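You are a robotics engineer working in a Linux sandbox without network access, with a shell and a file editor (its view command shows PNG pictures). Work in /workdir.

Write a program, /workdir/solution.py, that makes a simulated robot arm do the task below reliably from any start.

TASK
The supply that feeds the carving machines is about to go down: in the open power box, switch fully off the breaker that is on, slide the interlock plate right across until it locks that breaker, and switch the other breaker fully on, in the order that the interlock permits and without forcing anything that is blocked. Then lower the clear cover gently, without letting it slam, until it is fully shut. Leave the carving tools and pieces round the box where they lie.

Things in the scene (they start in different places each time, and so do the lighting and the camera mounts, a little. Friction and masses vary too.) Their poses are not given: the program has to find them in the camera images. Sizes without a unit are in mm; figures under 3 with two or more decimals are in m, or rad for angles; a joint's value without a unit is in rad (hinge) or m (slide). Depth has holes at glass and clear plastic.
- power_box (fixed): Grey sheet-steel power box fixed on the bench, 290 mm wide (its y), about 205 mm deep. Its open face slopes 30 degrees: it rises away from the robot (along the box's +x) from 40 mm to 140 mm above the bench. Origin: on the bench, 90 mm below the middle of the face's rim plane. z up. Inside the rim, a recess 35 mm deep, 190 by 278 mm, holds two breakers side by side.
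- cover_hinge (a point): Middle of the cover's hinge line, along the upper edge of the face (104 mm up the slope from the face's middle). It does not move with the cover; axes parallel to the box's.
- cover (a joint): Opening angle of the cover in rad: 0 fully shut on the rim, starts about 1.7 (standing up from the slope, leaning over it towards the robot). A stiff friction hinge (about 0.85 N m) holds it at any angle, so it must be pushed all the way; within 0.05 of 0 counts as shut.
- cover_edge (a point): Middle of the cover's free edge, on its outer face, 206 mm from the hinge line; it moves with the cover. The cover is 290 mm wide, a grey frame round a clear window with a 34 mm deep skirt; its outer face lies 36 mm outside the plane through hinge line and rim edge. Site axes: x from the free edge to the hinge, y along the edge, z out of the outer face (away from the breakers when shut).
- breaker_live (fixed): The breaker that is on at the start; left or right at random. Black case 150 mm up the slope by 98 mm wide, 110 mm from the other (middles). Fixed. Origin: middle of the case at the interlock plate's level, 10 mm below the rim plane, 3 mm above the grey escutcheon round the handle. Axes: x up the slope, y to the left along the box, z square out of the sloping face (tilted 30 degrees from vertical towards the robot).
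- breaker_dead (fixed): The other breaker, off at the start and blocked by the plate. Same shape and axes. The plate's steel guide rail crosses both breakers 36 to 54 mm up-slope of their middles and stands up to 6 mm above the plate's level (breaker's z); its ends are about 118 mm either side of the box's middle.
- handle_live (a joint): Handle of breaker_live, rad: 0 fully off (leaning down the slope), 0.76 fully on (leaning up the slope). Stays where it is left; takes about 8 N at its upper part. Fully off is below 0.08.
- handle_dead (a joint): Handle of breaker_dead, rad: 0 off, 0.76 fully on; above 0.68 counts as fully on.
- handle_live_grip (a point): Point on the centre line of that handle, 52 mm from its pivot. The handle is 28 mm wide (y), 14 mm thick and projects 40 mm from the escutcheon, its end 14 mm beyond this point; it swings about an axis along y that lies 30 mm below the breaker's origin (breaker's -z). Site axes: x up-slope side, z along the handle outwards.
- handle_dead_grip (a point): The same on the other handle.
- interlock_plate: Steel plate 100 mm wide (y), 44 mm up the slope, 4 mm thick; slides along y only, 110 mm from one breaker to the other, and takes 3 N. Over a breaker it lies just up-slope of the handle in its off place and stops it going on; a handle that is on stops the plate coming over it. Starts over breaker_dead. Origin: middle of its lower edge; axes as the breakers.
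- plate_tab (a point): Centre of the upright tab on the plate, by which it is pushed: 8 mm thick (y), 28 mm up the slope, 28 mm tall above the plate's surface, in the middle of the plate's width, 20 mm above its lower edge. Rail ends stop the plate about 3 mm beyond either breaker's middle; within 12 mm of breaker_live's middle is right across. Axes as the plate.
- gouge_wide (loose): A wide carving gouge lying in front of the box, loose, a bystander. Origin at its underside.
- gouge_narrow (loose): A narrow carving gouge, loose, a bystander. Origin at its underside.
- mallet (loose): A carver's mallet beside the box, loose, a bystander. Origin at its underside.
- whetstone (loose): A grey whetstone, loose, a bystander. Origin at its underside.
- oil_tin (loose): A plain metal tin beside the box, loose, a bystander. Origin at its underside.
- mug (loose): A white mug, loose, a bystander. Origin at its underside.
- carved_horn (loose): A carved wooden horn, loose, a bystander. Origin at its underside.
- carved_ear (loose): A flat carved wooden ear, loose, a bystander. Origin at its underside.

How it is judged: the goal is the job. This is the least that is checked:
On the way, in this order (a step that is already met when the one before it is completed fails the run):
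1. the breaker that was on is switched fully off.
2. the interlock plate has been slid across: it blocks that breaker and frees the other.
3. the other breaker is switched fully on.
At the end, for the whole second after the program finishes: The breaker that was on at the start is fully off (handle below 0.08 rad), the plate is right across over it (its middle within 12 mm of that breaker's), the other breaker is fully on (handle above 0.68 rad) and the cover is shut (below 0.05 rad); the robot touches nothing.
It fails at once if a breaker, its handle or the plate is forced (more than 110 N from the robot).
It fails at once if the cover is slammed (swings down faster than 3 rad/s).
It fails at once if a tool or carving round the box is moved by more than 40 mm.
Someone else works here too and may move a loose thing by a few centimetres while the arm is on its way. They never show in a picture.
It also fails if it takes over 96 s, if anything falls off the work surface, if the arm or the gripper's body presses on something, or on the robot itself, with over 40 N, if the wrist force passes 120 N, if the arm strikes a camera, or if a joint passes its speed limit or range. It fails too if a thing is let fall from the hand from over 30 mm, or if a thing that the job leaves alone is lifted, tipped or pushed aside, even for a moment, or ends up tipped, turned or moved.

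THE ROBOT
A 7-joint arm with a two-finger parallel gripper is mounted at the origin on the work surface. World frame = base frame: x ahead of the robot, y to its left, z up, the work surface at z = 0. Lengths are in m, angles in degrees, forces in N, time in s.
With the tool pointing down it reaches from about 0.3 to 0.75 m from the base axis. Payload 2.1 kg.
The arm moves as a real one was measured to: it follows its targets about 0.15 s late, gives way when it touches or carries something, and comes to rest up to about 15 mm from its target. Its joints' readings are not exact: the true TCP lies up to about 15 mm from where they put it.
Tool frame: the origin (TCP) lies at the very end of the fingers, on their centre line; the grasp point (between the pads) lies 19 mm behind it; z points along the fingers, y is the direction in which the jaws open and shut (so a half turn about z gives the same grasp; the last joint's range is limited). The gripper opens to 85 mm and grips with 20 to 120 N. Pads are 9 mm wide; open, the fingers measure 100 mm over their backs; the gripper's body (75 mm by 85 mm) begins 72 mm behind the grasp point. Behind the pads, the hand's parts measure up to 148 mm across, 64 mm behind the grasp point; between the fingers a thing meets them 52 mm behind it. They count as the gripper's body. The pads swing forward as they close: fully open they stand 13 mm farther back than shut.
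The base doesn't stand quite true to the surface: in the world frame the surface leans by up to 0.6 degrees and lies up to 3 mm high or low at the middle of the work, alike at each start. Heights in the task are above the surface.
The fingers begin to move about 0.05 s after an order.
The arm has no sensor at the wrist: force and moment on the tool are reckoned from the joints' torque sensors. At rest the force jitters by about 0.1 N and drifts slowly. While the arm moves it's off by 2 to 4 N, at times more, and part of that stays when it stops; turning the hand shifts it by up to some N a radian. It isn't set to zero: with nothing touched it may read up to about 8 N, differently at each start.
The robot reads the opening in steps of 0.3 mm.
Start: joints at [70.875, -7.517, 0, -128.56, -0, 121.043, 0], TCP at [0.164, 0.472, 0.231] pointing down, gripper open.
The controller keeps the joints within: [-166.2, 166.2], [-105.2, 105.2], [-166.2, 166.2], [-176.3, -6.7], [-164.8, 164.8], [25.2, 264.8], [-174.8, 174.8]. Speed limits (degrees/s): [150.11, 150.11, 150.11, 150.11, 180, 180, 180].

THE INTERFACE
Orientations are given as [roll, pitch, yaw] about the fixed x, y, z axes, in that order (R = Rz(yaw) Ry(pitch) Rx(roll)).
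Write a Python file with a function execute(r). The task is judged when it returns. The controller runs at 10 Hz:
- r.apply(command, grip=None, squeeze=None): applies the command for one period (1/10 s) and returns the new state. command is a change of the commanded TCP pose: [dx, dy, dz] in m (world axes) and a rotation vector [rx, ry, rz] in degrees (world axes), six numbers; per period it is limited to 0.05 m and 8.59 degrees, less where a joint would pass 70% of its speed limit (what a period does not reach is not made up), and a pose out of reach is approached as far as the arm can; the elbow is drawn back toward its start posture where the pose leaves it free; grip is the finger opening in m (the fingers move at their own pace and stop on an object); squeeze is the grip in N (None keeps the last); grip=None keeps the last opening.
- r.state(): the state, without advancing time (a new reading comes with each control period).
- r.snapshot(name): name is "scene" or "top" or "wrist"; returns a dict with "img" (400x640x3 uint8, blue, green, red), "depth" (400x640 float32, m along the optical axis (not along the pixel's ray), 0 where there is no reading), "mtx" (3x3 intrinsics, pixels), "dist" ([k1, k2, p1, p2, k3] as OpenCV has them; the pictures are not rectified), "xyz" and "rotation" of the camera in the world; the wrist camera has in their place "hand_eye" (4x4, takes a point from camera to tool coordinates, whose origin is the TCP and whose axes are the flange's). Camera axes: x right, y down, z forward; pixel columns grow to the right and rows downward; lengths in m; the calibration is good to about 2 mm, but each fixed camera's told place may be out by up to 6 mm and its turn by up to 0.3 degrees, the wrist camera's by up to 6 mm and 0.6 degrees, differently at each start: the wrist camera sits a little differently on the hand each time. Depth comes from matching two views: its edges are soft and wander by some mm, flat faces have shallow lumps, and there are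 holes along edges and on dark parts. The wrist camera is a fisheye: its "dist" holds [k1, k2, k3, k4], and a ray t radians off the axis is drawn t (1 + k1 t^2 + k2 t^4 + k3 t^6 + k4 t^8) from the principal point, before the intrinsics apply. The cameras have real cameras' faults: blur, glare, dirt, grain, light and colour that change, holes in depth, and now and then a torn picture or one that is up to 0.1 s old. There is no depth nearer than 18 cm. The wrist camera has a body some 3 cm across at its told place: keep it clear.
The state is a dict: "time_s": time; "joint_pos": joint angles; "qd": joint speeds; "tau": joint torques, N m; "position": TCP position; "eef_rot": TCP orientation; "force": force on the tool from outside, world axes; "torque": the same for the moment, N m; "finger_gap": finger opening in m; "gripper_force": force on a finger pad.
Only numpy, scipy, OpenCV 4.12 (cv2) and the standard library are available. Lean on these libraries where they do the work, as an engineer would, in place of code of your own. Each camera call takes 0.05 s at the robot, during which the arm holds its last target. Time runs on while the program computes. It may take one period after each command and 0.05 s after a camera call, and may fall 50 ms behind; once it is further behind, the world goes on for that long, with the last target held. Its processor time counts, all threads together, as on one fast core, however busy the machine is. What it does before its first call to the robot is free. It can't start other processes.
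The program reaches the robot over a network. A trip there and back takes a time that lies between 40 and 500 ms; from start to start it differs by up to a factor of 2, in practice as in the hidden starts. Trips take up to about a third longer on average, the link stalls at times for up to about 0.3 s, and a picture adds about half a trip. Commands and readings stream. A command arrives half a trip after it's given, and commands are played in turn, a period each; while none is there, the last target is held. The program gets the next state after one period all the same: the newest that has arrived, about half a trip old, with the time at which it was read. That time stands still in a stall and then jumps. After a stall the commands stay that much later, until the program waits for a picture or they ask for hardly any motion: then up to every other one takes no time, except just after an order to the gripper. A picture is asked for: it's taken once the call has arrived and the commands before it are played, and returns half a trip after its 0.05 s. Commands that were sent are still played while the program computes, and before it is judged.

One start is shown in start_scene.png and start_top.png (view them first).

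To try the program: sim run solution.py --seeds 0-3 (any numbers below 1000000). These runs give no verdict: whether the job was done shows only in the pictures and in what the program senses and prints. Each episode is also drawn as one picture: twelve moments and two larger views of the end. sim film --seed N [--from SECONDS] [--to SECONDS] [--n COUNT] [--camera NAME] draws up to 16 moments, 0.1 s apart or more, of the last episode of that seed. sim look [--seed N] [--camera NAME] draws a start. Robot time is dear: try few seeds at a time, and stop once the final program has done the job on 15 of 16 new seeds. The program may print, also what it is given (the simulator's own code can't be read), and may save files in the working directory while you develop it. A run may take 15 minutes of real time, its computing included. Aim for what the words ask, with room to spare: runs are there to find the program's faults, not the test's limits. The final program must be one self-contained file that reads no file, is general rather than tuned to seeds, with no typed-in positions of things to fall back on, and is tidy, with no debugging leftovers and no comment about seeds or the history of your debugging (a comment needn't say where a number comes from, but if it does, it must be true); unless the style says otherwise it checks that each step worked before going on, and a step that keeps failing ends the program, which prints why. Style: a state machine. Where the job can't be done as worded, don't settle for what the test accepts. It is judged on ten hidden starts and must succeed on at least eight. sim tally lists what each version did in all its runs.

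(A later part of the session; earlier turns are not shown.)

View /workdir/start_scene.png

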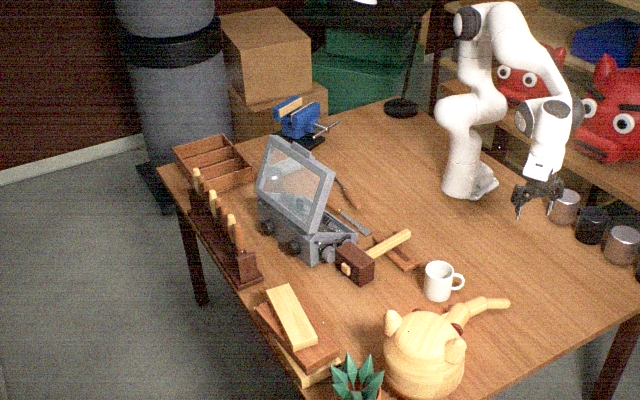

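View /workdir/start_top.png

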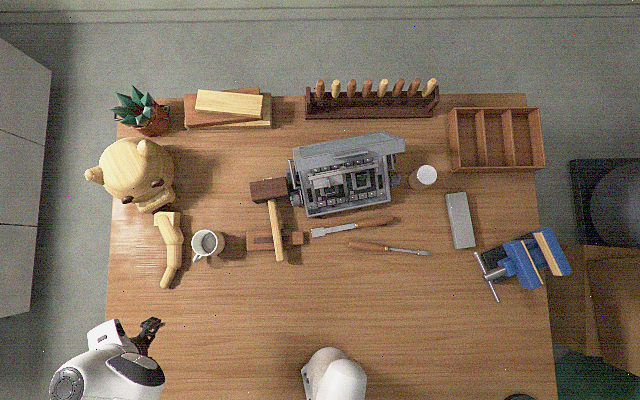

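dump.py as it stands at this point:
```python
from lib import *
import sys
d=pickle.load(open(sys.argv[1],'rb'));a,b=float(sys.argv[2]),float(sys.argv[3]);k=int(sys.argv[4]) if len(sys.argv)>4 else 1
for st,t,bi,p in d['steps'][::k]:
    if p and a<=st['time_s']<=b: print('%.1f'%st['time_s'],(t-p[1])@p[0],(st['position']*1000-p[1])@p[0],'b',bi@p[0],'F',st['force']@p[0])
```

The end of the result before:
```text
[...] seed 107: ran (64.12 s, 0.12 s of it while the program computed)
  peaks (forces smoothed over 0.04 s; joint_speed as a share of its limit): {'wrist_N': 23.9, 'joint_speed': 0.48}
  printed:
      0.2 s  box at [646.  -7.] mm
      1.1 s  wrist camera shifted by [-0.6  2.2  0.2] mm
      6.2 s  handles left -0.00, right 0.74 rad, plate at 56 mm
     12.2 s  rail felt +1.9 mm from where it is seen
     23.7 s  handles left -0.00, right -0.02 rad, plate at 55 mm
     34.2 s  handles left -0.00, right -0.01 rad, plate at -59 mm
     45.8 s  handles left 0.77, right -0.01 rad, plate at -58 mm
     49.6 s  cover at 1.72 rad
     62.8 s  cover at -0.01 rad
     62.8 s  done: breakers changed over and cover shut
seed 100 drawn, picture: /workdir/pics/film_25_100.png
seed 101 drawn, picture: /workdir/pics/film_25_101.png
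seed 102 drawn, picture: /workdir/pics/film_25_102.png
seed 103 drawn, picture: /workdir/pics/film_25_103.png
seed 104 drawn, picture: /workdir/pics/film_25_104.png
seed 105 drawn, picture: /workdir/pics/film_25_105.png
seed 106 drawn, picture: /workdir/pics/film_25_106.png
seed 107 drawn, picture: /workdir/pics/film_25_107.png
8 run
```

```bash
cd /workdir; cat solution.py wrap.txt > dev.py; sim run dev.py --seeds 101 | tee out.txt; python3 audit.py out.txt; python3 dump.py $(grep -o 'data/r_.*pkl' out.txt) 12 44 3
```

```text
seed 101: ran (65.64 s, 0.32 s of it while the program computed)
  peaks (forces smoothed over 0.04 s; joint_speed as a share of its limit): {'wrist_N': 24.39, 'joint_speed': 0.45}
  printed:
      0.2 s  box at [650. -30.] mm
      1.2 s  wrist camera shifted by [-4.5  1.4  1.3] mm
      6.3 s  handles left -0.01, right 0.73 rad, plate at 55 mm
     12.8 s  rail felt -2.8 mm from where it is seen
     25.5 s  handles left 0.01, right -0.01 rad, plate at 55 mm
     36.0 s  handles left -0.01, right -0.02 rad, plate at -58 mm
     47.0 s  handles left 0.76, right -0.02 rad, plate at -58 mm
     50.9 s  cover at 1.66 rad
     64.2 s  cover at -0.01 rad
     64.2 s  done: breakers changed over and cover shut
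    data/r_16670516153697.pkl
seed 101 drawn, picture: /workdir/pics/film_26_101.png
1 run
seed 101 cover 1.66 skirt gap 19 at 17.0 max|q3| 27
    off descent err [-2.7  0.8] [-0.3  1.4] F 2.9 | push n 8..15 u -9.0 51.0 Fmax [22.9  2.1  7.3]
    plate descent err [-2.1 -1.3] [-0.1 -1.1] F 3.1 | push n 12..14 u 19.0 23.0 Fmax [ 2.4 14.9  1.9]
    on descent err [-1.3 -0.6] [ 0.4 -0.5] F 2.3 | push n 14..22 u -51.0 7.0 Fmax [21.9  3.  15.8]
    cover radius 175..182 F 4.8 end n 43.7
12.3 [40.1 -0.2 26.5] [44.5 -0.4  3.4] b [ 8.4 -2.9 -3.9] F [-0.  -3.3  3.1]
12.6 [32.2 -0.1 58.7] [50.7 -3.3 12.7] b [ 8.4 -2.9 -3.9] F [ 4.6 -4.8 -3.2]
12.9 [27.   0.5 78.8] [48.2 -3.3 47.7] b [ 8.4 -2.9 -3.9] F [ 3.8 -3.9 -2. ]
13.2 [ 39.  -27.2  77.4] [41.2 -2.7 69.6] b [ 8.4 -2.9 -3.9] F [ 4.4 -3.7 -3.1]
13.5 [ 51. -55.  76.] [ 44.5 -30.4  74.9] b [ 8.4 -2.9 -3.9] F [ 4.8 -4.5 -1.5]
13.8 [ 51.  -55.   64.2] [ 55.5 -62.   76.9] b [ 8.4 -2.9 -3.9] F [ 2.7 -5.7 -2.1]
14.1 [ 51.  -55.   47.7] [ 53.3 -56.6  64.2] b [ 8.4 -2.9 -3.9] F [ 3.6 -3.4 -2.4]
14.4 [ 51. -55.  46.] [ 50.2 -56.4  47.6] b [ 8.4 -2.9 -3.9] F [ 3.9 -5.  -2.1]
14.7 [ 51. -55.  46.] [ 52.2 -56.7  44.4] b [ 8.4 -2.9 -3.9] F [ 3.3 -4.5 -0.7]
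15.0 [ 51. -55.  46.] [ 52.4 -56.5  44.5] b [ 7.9 -2.4 -3.4] F [ 3.7 -4.6 -0.5]
15.3 [ 51. -55.  46.] [ 52.5 -56.2  44.5] b [ 7.3 -1.7 -2.7] F [ 3.8 -4.6 -0.2]
15.6 [ 51.  -55.   42.6] [ 52.6 -55.5  44.4] b [ 7.3 -1.7 -2.7] F [ 3.7 -4.4 -0.3]
15.9 [ 51.  -55.   29.5] [ 51.9 -54.7  43.5] b [ 7.3 -1.7 -2.7] F [ 3.9 -4.9  0.1]
16.2 [ 51.  -55.   16.4] [ 48.4 -53.7  32.1] b [ 7.3 -1.7 -2.7] F [ 4.1 -4.6 -1.3]
16.5 [ 51. -55.  13.] [ 48.7 -53.8  17.9] b [ 7.3 -1.7 -2.7] F [ 3.8 -4.7 -2.2]
16.8 [ 51. -55.  13.] [ 50.1 -54.1  13.4] b [ 7.3 -1.7 -2.7] F [ 6.1 -4.3 -2.2]
17.1 [ 48.5 -55.   13. ] [ 50.7 -54.1  13.5] b [ 7.3 -1.8 -2.7] F [ 5.2 -4.3 -2. ]
17.4 [ 41. -55.  13.] [ 50.3 -54.2  13.3] b [ 7.3 -2.  -2.7] F [ 5.5 -4.2 -1.4]
17.7 [ 33.5 -55.   13. ] [ 43.9 -55.1  10.9] b [ 7.3 -2.  -2.3] F [ 4.9 -4.  -1.1]
18.0 [ 26. -55.  13.] [ 37.1 -55.7   8.6] b [ 7.3 -2.  -1.2] F [ 4.7 -4.7 -0.7]
18.3 [ 18.5 -55.   13. ] [ 35.4 -55.9   7.7] b [ 7.3 -1.9  0.5] F [ 7.1 -3.9  1.1]
18.6 [ 11. -55.  13.] [ 34.8 -55.8   8.1] b [ 7.3 -1.5  2.5] F [ 9.2 -4.  -0.3]
18.9 [  3.5 -55.   13. ] [ 28.9 -55.7  10.6] b [ 7.3 -1.2  4.1] F [ 9.9 -3.2 -0.6]
19.2 [ -4. -55.  13.] [ 20.8 -55.4  12.9] b [ 7.3 -0.7  5. ] F [ 8.5 -3.9 -0.2]
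19.5 [-10. -55.  13.] [ 12.3 -55.2  14.2] b [ 7.3 -0.4  5.6] F [ 9.6 -4.9 -0.9]
19.8 [-16. -55.  13.] [  5.8 -55.   14.4] b [ 7.3 -0.2  5.6] F [ 9.8 -3.  -0.5]
20.1 [-22. -55.  13.] [  2.2 -55.   14.3] b [7.3 0.  5.6] F [10.6 -3.9 -1.4]
20.4 [-28. -55.  13.] [ -2.9 -54.8  13.9] b [7.3 0.1 5.8] F [10.  -3.7 -1.3]
20.7 [-34. -55.  13.] [ -7.1 -54.7  13.3] b [7.3 0.4 5.7] F [11.9 -4.1 -3. ]
21.0 [-40. -55.  13.] [ -7.4 -54.6  13.6] b [7.3 0.3 5.2] F [15.3 -4.8 -5.5]
21.3 [-46. -55.  13.] [ -7.8 -54.5  13.9] b [7.3 0.2 4. ] F [18.3 -4.3 -8. ]
21.6 [-52. -55.  13.] [ -8.2 -54.5  14.4] b [7.3 0.1 2.2] F [20.3 -4.8 -8.9]
21.9 [-58. -55.  13.] [ -8.7 -54.4  15. ] b [ 7.3 -0.  -0. ] F [22.9 -3.8 -9.3]
22.2 [-64.  -53.3  14.2] [ -9.  -54.4  14.9] b [ 7.3 -1.7 -2.7] F [26.3 -3.7 -8.2]
22.5 [-44.7 -53.7  14.4] [ -9.  -54.3  14.8] b [ 7.3 -1.7 -2.7] F [27.6 -3.  -6. ]
22.8 [-12.4 -54.2  14.8] [ -7.8 -54.4  14.8] b [ 7.3 -1.7 -2.7] F [14.7 -3.   1.4]
23.1 [ -2.9 -54.4  17.6] [ -4.1 -55.1  13.9] b [ 7.3 -1.7 -2.7] F [ 3.5 -4.4 -2.3]
23.4 [ -2.9 -54.4  45.5] [  4.9 -54.7  15.4] b [ 7.3 -1.7 -2.7] F [ 2.9 -4.6 -2. ]
23.7 [ -2.9 -54.4  73.4] [ 12.5 -56.5  30.3] b [ 7.3 -1.7 -2.7] F [ 4.8 -4.5 -2.3]
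24.0 [  2.  -50.2  79. ] [ 12.  -57.4  63.6] b [ 7.3 -1.7 -2.7] F [ 5.  -4.5 -1.8]
24.3 [ 18.2 -36.   89. ] [ 10.6 -54.8  70.4] b [ 7.3 -1.7 -2.7] F [ 4.3 -4.  -3.5]
24.6 [ 28.  -27.5  95. ] [ 26.8 -38.   80.3] b [ 7.3 -1.7 -2.7] F [ 4.3 -4.2 -1.4]
24.9 [ 28.  -27.5  95. ] [ 36.6 -29.3  88. ] b [ 7.3 -1.7 -2.7] F [ 4.4 -2.5 -2.4]
25.7 [ 29.2 -23.7  94. ] [ 37.6 -27.8  87.2] b [ 7.2 -1.7 -2.7] F [ 3.6 -3.6 -1.8]
26.0 [26.1 11.2 88. ] [36.2 -5.2 84.6] b [ 7.2 -1.7 -2.7] F [ 3.6 -3.6 -1.4]
26.3 [22.  57.7 80. ] [30.3 45.5 81.1] b [ 7.2 -1.7 -2.7] F [ 4.1 -3.9 -2.1]
26.6 [20. 81. 76.] [25.8 80.4 77.4] b [ 7.2 -1.7 -2.7] F [ 4.2 -2.8 -2.7]
26.9 [20. 81. 61.] [24.  80.9 70.6] b [ 7.2 -1.7 -2.7] F [ 4.9 -5.  -0.6]
27.2 [20. 81. 46.] [18.8 80.7 51.9] b [ 7.2 -1.7 -2.7] F [ 5.5 -4.5 -0.8]
27.5 [20. 81. 46.] [20.7 80.4 45.5] b [ 7.2 -1.7 -2.7] F [ 3. -5. -3.]
27.8 [20.  81.  45.1] [21.  80.2 45.5] b [ 7.2 -1.7 -2.7] F [ 3.2 -4.9 -3.1]
28.1 [20.  81.  34.4] [19.9 79.9 44.3] b [ 7.2 -1.7 -2.7] F [ 3.2 -5.2 -1.9]
28.4 [20.  81.  20.1] [17.9 79.9 28.5] b [ 7.2 -1.7 -2.7] F [ 4.  -4.6 -1.4]
28.7 [20. 81. 13.] [18.3 79.9 16.6] b [ 7.2 -1.7 -2.7] F [ 4.  -4.8 -2.7]
28.9 [20. 81. 13.] [19.  79.9 14. ] b [ 7.2 -1.7 -2.7] F [ 3.5 -4.8 -1.8]
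29.3 [20. 81. 13.] [19.9 79.7 14. ] b [ 7.2 -1.7 -2.7] F [ 2.6 -5.1 -1.4]
29.6 [20.  67.5 13. ] [19.8 77.  13.9] b [ 7.1 -1.7 -3. ] F [ 2.7 -3.2 -2. ]
29.9 [20. 54. 13.] [19.7 67.2 13.8] b [ 7.3 -1.7 -3.5] F [ 4.6 -1.7 -3. ]
30.2 [20.  40.5 13. ] [19.4 52.9 13.7] b [ 7.9 -1.7 -4.1] F [ 3.3 -0.9 -2.7]
30.6 [20. 27. 13.] [19.2 38.2 13.5] b [ 8.1 -1.7 -4.6] F [ 2.7 -0.8 -2.1]
30.8 [20.  13.5 13. ] [19.  25.3 13.4] b [ 8.4 -1.7 -4.6] F [ 3.5 -1.  -1.2]
31.1 [20. -0. 13.] [18.8 11.3 13.3] b [ 8.6 -1.7 -4.6] F [ 2.5 -2.  -1.2]
31.4 [ 20.  -13.5  13. ] [18.6 -1.7 13.2] b [ 8.7 -1.7 -4.6] F [ 1.3 -1.  -1.2]
31.7 [ 20. -27.  13.] [ 18.9 -15.5  12.8] b [ 8.7 -1.7 -4.5] F [ 1.7 -1.9 -0.9]
32.0 [ 20.  -40.5  13. ] [ 19.3 -28.6  12.5] b [ 8.7 -1.7 -4.3] F [ 2.2 -0.8 -0.5]
32.3 [ 20. -49.  13.] [ 19.8 -42.1  12.3] b [ 8.6 -1.7 -4. ] F [ 2.1 -1.5 -0.8]
32.6 [ 20. -55.  13.] [ 20.6 -44.   12.1] b [ 8.3 -1.7 -3.6] F [0.9 2.3 0.4]
33.0 [ 20. -61.  13.] [ 20.4 -44.4  12.3] b [ 7.7 -1.7 -3.1] F [ 1.4  6.4 -0.8]
33.2 [ 20.3 -60.9  12.7] [ 20.4 -44.7  12.4] b [ 7.2 -1.7 -2.7] F [ 1.9  9.8 -1. ]
33.5 [ 20.4 -38.5  12.3] [ 20.5 -43.8  12.3] b [ 7.2 -1.7 -2.7] F [ 1.8  2.  -1. ]
33.8 [ 20.4 -38.5  32.5] [ 23.  -37.5  12.2] b [ 7.2 -1.7 -2.7] F [ 3.3 -4.8 -1.9]
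34.1 [ 20.4 -38.5  66.1] [ 34.8 -40.2  26.8] b [ 7.2 -1.7 -2.7] F [ 4.  -4.9 -2. ]
34.5 [ 20.7 -37.7  76.8] [ 36.  -40.4  62.3] b [ 7.2 -1.7 -2.7] F [ 4.4 -4.3 -1.1]
34.7 [ 24.2 -29.7  85.5] [ 30.2 -38.9  69.7] b [ 7.2 -1.7 -2.7] F [ 4.3 -4.2 -2. ]
35.0 [ 27.7 -21.7  94.2] [ 32.1 -28.3  77.1] b [ 7.2 -1.7 -2.7] F [ 4.8 -3.7 -2.8]
35.3 [ 28. -21.  95.] [ 33.1 -21.9  86.2] b [ 7.2 -1.7 -2.7] F [ 3.1 -4.  -1.9]
36.1 [ 27.1 -21.1  95.1] [ 32.1 -22.1  87.1] b [ 7.2 -1.7 -2.7] F [ 3.5 -2.9 -2.1]
36.4 [10.3 -4.7 90.9] [ 25.5 -17.4  84.5] b [ 7.2 -1.7 -2.7] F [ 4.6 -4.2 -1.3]
36.7 [-23.5  28.2  82.7] [-3.7 18.  75.2] b [ 7.2 -1.7 -2.7] F [ 3.7 -3.4 -2.2]
37.0 [-48.8  52.9  76.5] [-36.5  47.7  68.7] b [ 7.2 -1.7 -2.7] F [ 3.2 -3.1 -2.1]
37.3 [-51.   55.   68.2] [-47.1  55.6  66.9] b [ 7.2 -1.7 -2.7] F [ 4.6 -4.4 -2.6]
37.5 [-51.   55.   48.2] [-48.9  53.8  64. ] b [ 7.2 -1.7 -2.7] F [ 4.7 -3.6 -1.8]
37.9 [-51.  55.  46.] [-51.8  54.4  46.5] b [ 7.2 -1.7 -2.7] F [ 5.3 -5.2 -2.7]
38.2 [-51.  55.  46.] [-50.3  54.4  46.3] b [ 7.2 -1.7 -2.7] F [ 4.9 -5.  -2.2]
38.5 [-51.   55.   38.9] [-50.5  54.2  46.2] b [ 7.2 -1.7 -2.7] F [ 4.4 -4.9 -2.1]
38.8 [-51.   55.   24.6] [-52.   54.4  38.4] b [ 7.2 -1.7 -2.7] F [ 3.7 -4.5 -0.3]
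39.1 [-51.   55.   13.9] [-52.3  54.5  23.4] b [ 7.2 -1.7 -2.7] F [ 2.7 -5.1 -2.3]
39.4 [-51.  55.  13.] [-51.3  54.4  14.1] b [ 7.2 -1.7 -2.7] F [ 4.3 -5.6 -3.3]
39.7 [-48.5  55.   13. ] [-50.5  54.4  13.9] b [ 7.2 -1.6 -2.8] F [ 4.  -4.9 -2.7]
40.0 [-41.  55.  13.] [-44.5  54.4  14.8] b [ 7.2 -1.4 -2.9] F [ 3.4 -5.6 -1.7]
40.3 [-33.5  55.   13. ] [-41.3  54.5  14.4] b [ 7.2 -1.3 -2.9] F [-1.9 -5.3  1.2]
40.6 [-26.  55.  13.] [-40.4  54.4  14.8] b [ 7.2 -1.2 -2.2] F [-5.3 -4.7  2.9]
40.9 [-18.5  55.   13. ] [-37.3  54.2  15.8] b [ 7.2 -1.1 -0.5] F [-7.5 -5.2  9.9]
41.2 [-11.  55.  13.] [-30.   53.9  18.4] b [ 7.2 -1.   2.6] F [-6.5 -4.9 13.3]
41.5 [-3.5 55.  13. ] [-14.1  53.6  21.9] b [ 7.2 -0.6  4.7] F [-1.6 -5.7 -0.4]
41.8 [ 4. 55. 13.] [-6.2 53.4 21.8] b [ 7.2 -0.4  3.4] F [-1.4 -5.6  0. ]
42.1 [10. 55. 13.] [ 1.4 53.1 20.8] b [ 7.2 -0.3  2.1] F [-1.6 -6.1  1. ]
42.4 [16. 55. 13.] [ 6.1 52.9 19.8] b [ 7.2 -0.1  1.3] F [-1.9 -6.7  1.4]
42.7 [22. 55. 13.] [ 6.2 52.8 19.9] b [ 7.2 -0.   0.9] F [-4.  -7.1  2.8]
43.0 [28. 55. 13.] [ 6.4 52.7 20.1] b [7.2 0.1 0.9] F [-6.5 -6.5  3.1]
43.3 [34. 55. 13.] [ 6.7 52.5 20.2] b [7.2 0.2 1. ] F [-9.6 -6.6  4.4]
43.6 [40. 55. 13.] [ 6.8 52.4 20.3] b [7.2 0.4 1.1] F [-13.1  -7.2   3.7]
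43.9 [46. 55. 13.] [ 7.  52.3 20.5] b [7.2 0.5 1.2] F [-16.1  -7.1   5.1]
```

```bash
cd /workdir; sim run solution.py --seeds 108-115 | tee f2.txt; sim tally solution.py
```

```text
seed 108: ran (62.96 s, 0.19 s of it while the program computed)
  peaks (forces smoothed over 0.04 s; joint_speed as a share of its limit): {'wrist_N': 21.44, 'joint_speed': 0.35}
  printed:
      0.2 s  box at [657.  32.] mm
      1.1 s  wrist camera shifted by [-4.   0.   1.1] mm
      6.0 s  handles left 0.01, right 0.74 rad, plate at 56 mm
     11.7 s  rail felt +2.9 mm from where it is seen
     22.7 s  handles left 0.01, right -0.02 rad, plate at 56 mm
     33.4 s  handles left 0.01, right -0.01 rad, plate at -59 mm
     44.3 s  handles left 0.77, right -0.01 rad, plate at -59 mm
     48.3 s  cover at 1.75 rad
     61.6 s  cover at -0.01 rad
     61.6 s  done: breakers changed over and cover shut
seed 109: ran (65.03 s, 0.23 s of it while the program computed)
  peaks (forces smoothed over 0.04 s; joint_speed as a share of its limit): {'wrist_N': 26.18, 'joint_speed': 0.34}
  printed:
      0.3 s  box at [632.  78.] mm
      1.3 s  wrist camera shifted by [-0.2  5.8  0.1] mm
      5.6 s  handles left 0.72, right -0.01 rad, plate at -56 mm
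     12.3 s  rail felt -3.5 mm from where it is seen
     24.5 s  handles left -0.02, right -0.00 rad, plate at -55 mm
     34.8 s  handles left -0.02, right -0.00 rad, plate at 59 mm
     46.2 s  handles left -0.01, right 0.77 rad, plate at 58 mm
     50.0 s  cover at 1.71 rad
     63.7 s  cover at -0.01 rad
     63.7 s  done: breakers changed over and cover shut
seed 110: ran (65.23 s, 0.32 s of it while the program computed)
  peaks (forces smoothed over 0.04 s; joint_speed as a share of its limit): {'wrist_N': 24.27, 'joint_speed': 0.34}
  printed:
      0.2 s  box at [638.   8.] mm
      1.4 s  wrist camera shifted by [-5.3  0.9  1.5] mm
      6.0 s  handles left 0.74, right -0.02 rad, plate at -56 mm
     12.5 s  rail felt -3.5 mm from where it is seen
     24.3 s  handles left -0.01, right 0.01 rad, plate at -56 mm
     35.4 s  handles left -0.02, right 0.01 rad, plate at 59 mm
     46.5 s  handles left -0.02, right 0.77 rad, plate at 58 mm
     50.5 s  cover at 1.66 rad
     63.9 s  cover at -0.01 rad
     63.9 s  done: breakers changed over and cover shut
seed 111: ran (64.93 s, 0.23 s of it while the program computed)
  peaks (forces smoothed over 0.04 s; joint_speed as a share of its limit): {'wrist_N': 24.21, 'joint_speed': 0.44}
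  printed:
      0.2 s  box at [595. -84.] mm
      1.2 s  wrist camera shifted by [-3.2  1.8  0.9] mm
      6.2 s  handles left 0.75, right -0.00 rad, plate at -56 mm
     12.4 s  rail felt -0.3 mm from where it is seen
     24.2 s  handles left -0.01, right 0.01 rad, plate at -56 mm
     35.4 s  handles left -0.01, right 0.01 rad, plate at 59 mm
     46.4 s  handles left -0.01, right 0.77 rad, plate at 58 mm
     50.6 s  cover at 1.60 rad
     63.6 s  cover at -0.01 rad
     63.6 s  done: breakers changed over and cover shut
seed 112: ran (67.86 s, 0.14 s of it while the program computed)
  peaks (forces smoothed over 0.04 s; joint_speed as a share of its limit): {'wrist_N': 24.94, 'joint_speed': 0.33}
  printed:
      0.2 s  box at [611.  91.] mm
      1.3 s  wrist camera shifted by [-1.5  4.5  0.4] mm
      5.5 s  handles left 0.75, right -0.00 rad, plate at -55 mm
     12.1 s  rail felt -3.0 mm from where it is seen
     23.9 s  handles left -0.01, right 0.02 rad, plate at -55 mm
     34.7 s  handles left -0.01, right 0.02 rad, plate at 59 mm
     48.7 s  handles left -0.02, right 0.76 rad, plate at 59 mm
     53.0 s  cover at 1.74 rad
     66.5 s  cover at -0.01 rad
     66.5 s  done: breakers changed over and cover shut
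seed 113: ran (67.5 s, 0.12 s of it while the program computed)
  peaks (forces smoothed over 0.04 s; joint_speed as a share of its limit): {'wrist_N': 23.94, 'joint_speed': 0.51}
  printed:
      0.3 s  box at [616. -77.] mm
      1.5 s  wrist camera shifted by [ 3.3  0.4 -0.9] mm
      6.7 s  handles left 0.01, right 0.77 rad, plate at 56 mm
     13.0 s  rail felt -0.5 mm from where it is seen
     25.1 s  handles left 0.01, right 0.01 rad, plate at 56 mm
     36.5 s  handles left -0.00, right -0.00 rad, plate at -58 mm
     48.2 s  handles left 0.77, right -0.00 rad, plate at -58 mm
     52.4 s  cover at 1.72 rad
     66.2 s  cover at -0.01 rad
     66.2 s  done: breakers changed over and cover shut
seed 114: ran (66.31 s, 0.28 s of it while the program computed)
  peaks (forces smoothed over 0.04 s; joint_speed as a share of its limit): {'wrist_N': 23.15, 'joint_speed': 0.46}
  printed:
      0.2 s  box at [ 597. -113.] mm
      1.1 s  wrist camera shifted by [-1.4  0.   0.4] mm
      6.7 s  handles left 0.73, right -0.01 rad, plate at -55 mm
     12.7 s  rail felt +3.7 mm from where it is seen
     24.5 s  handles left -0.01, right -0.00 rad, plate at -55 mm
     37.0 s  handles left -0.01, right -0.01 rad, plate at 59 mm
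     47.8 s  handles left -0.01, right 0.77 rad, plate at 58 mm
     51.7 s  cover at 1.60 rad
     65.0 s  cover at -0.01 rad
     65.0 s  done: breakers changed over and cover shut
seed 115: ran (64.74 s, 0.25 s of it while the program computed)
  peaks (forces smoothed over 0.04 s; joint_speed as a share of its limit): {'wrist_N': 24.16, 'joint_speed': 0.43}
  printed:
      0.2 s  box at [640.  32.] mm
      1.3 s  wrist camera shifted by [ 3.3 -0.5 -0.9] mm
      6.5 s  handles left 0.01, right 0.75 rad, plate at 56 mm
     12.2 s  rail felt +3.6 mm from where it is seen
     23.9 s  handles left 0.01, right -0.01 rad, plate at 55 mm
     34.5 s  handles left -0.00, right -0.02 rad, plate at -58 mm
     45.9 s  handles left 0.76, right -0.02 rad, plate at -59 mm
     49.8 s  cover at 1.68 rad
     63.4 s  cover at -0.01 rad
     63.4 s  done: breakers changed over and cover shut
seed 108 drawn, picture: /workdir/pics/film_34_108.png
seed 109 drawn, picture: /workdir/pics/film_34_109.png
seed 110 drawn, picture: /workdir/pics/film_34_110.png
seed 111 drawn, picture: /workdir/pics/film_34_111.png
seed 112 drawn, picture: /workdir/pics/film_34_112.png
seed 113 drawn, picture: /workdir/pics/film_34_113.png
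seed 114 drawn, picture: /workdir/pics/film_34_114.png
seed 115 drawn, picture: /workdir/pics/film_34_115.png
8 run
version 1, collect.py: 6 runs, on seeds 0-5; peak wrist force 0 N, highest fall 0 mm, largest shift of a thing to be left alone 0 mm
version 2, collect2.py: 3 runs, on seeds 4-6; peak wrist force 2 N, highest fall 0 mm, largest shift of a thing to be left alone 0 mm
version 3, dev.py: 1 runs, on seeds 4; peak wrist force 43 N, highest fall 0 mm, largest shift of a thing to be left alone 0 mm
version 4, dev.py: 1 runs, on seeds 5; peak wrist force 1 N, highest fall 0 mm, largest shift of a thing to be left alone 0 mm
version 5, dev.py: 1 runs, on seeds 5; peak wrist force 23 N, highest fall 0 mm, largest shift of a thing to be left alone 0 mm
version 6, dev.py: 4 runs, on seeds 10-13; peak wrist force 25 N, highest fall 0 mm, largest shift of a thing to be left alone 0 mm
version 7, dev.py: 1 runs, on seeds 14; peak wrist force 22 N, highest fall 0 mm, largest shift of a thing to be left alone 0 mm
version 8, solution.py as it stands: 16 runs, on seeds 100-115; peak wrist force 26 N, highest fall 0 mm, largest shift of a thing to be left alone 0 mm
version 9, dev.py: 1 runs, on seeds 101; peak wrist force 24 N, highest fall 0 mm, largest shift of a thing to be left alone 0 mm
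```

```bash
cd /workdir; python3 - <<'E'
import cv2,numpy as np
I=[]
for s in range(100,116):
    im=cv2.imread('pics/film_%d_%d.png'%(25 if s<108 else 34,s))
    a=cv2.resize(im[480:630,960:1110],(240,240),interpolation=cv2.INTER_CUBIC);b=cv2.resize(im[770:980,800:1060],(260,240),interpolation=cv2.INTER_CUBIC)
    I.append(np.hstack([a,b]))
cv2.imwrite('z.png',np.vstack([np.hstack(I[i:i+4]) for i in range(0,16,4)]))
E
sim film --seed 111 --from 44 --to 48 --n 4 --camera wrist; rm -rf __pycache__; grep -nE "open\(|pickle|seed" solution.py
```

View /workdir/z.png

```text
picture: /workdir/pics/part_1_111.png
```

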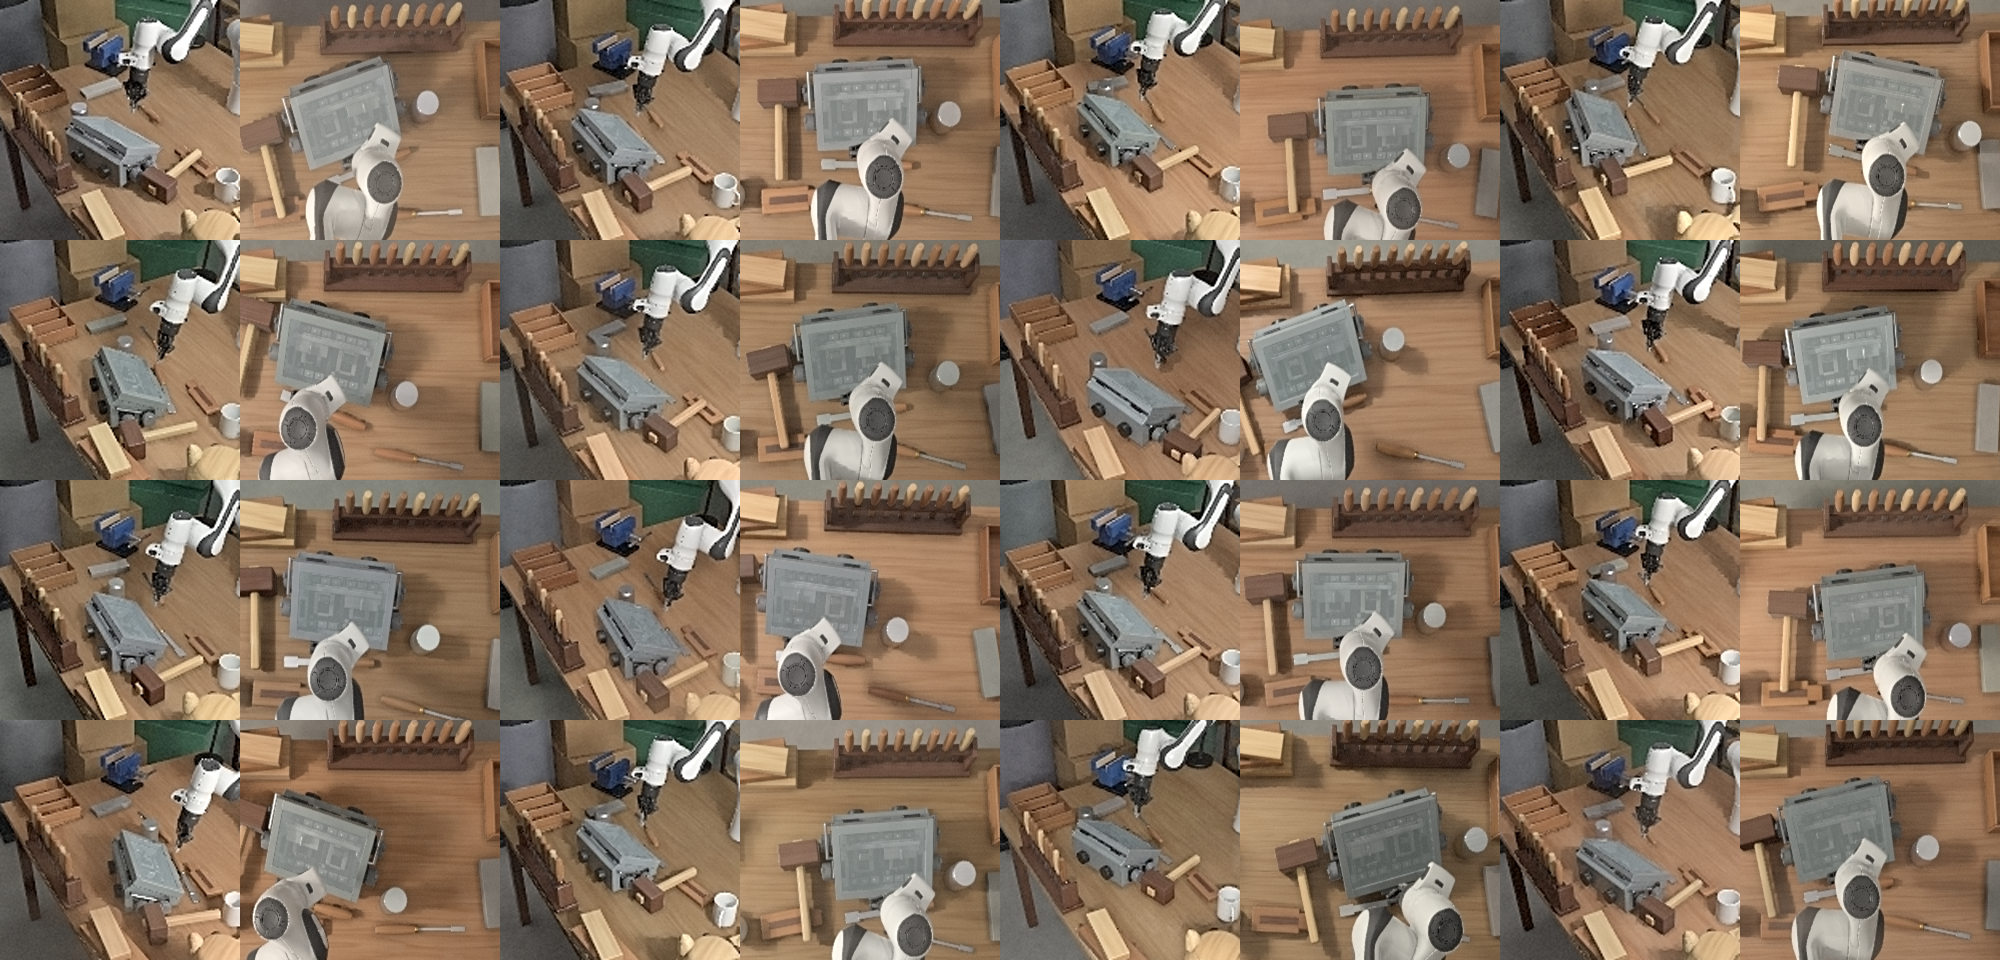

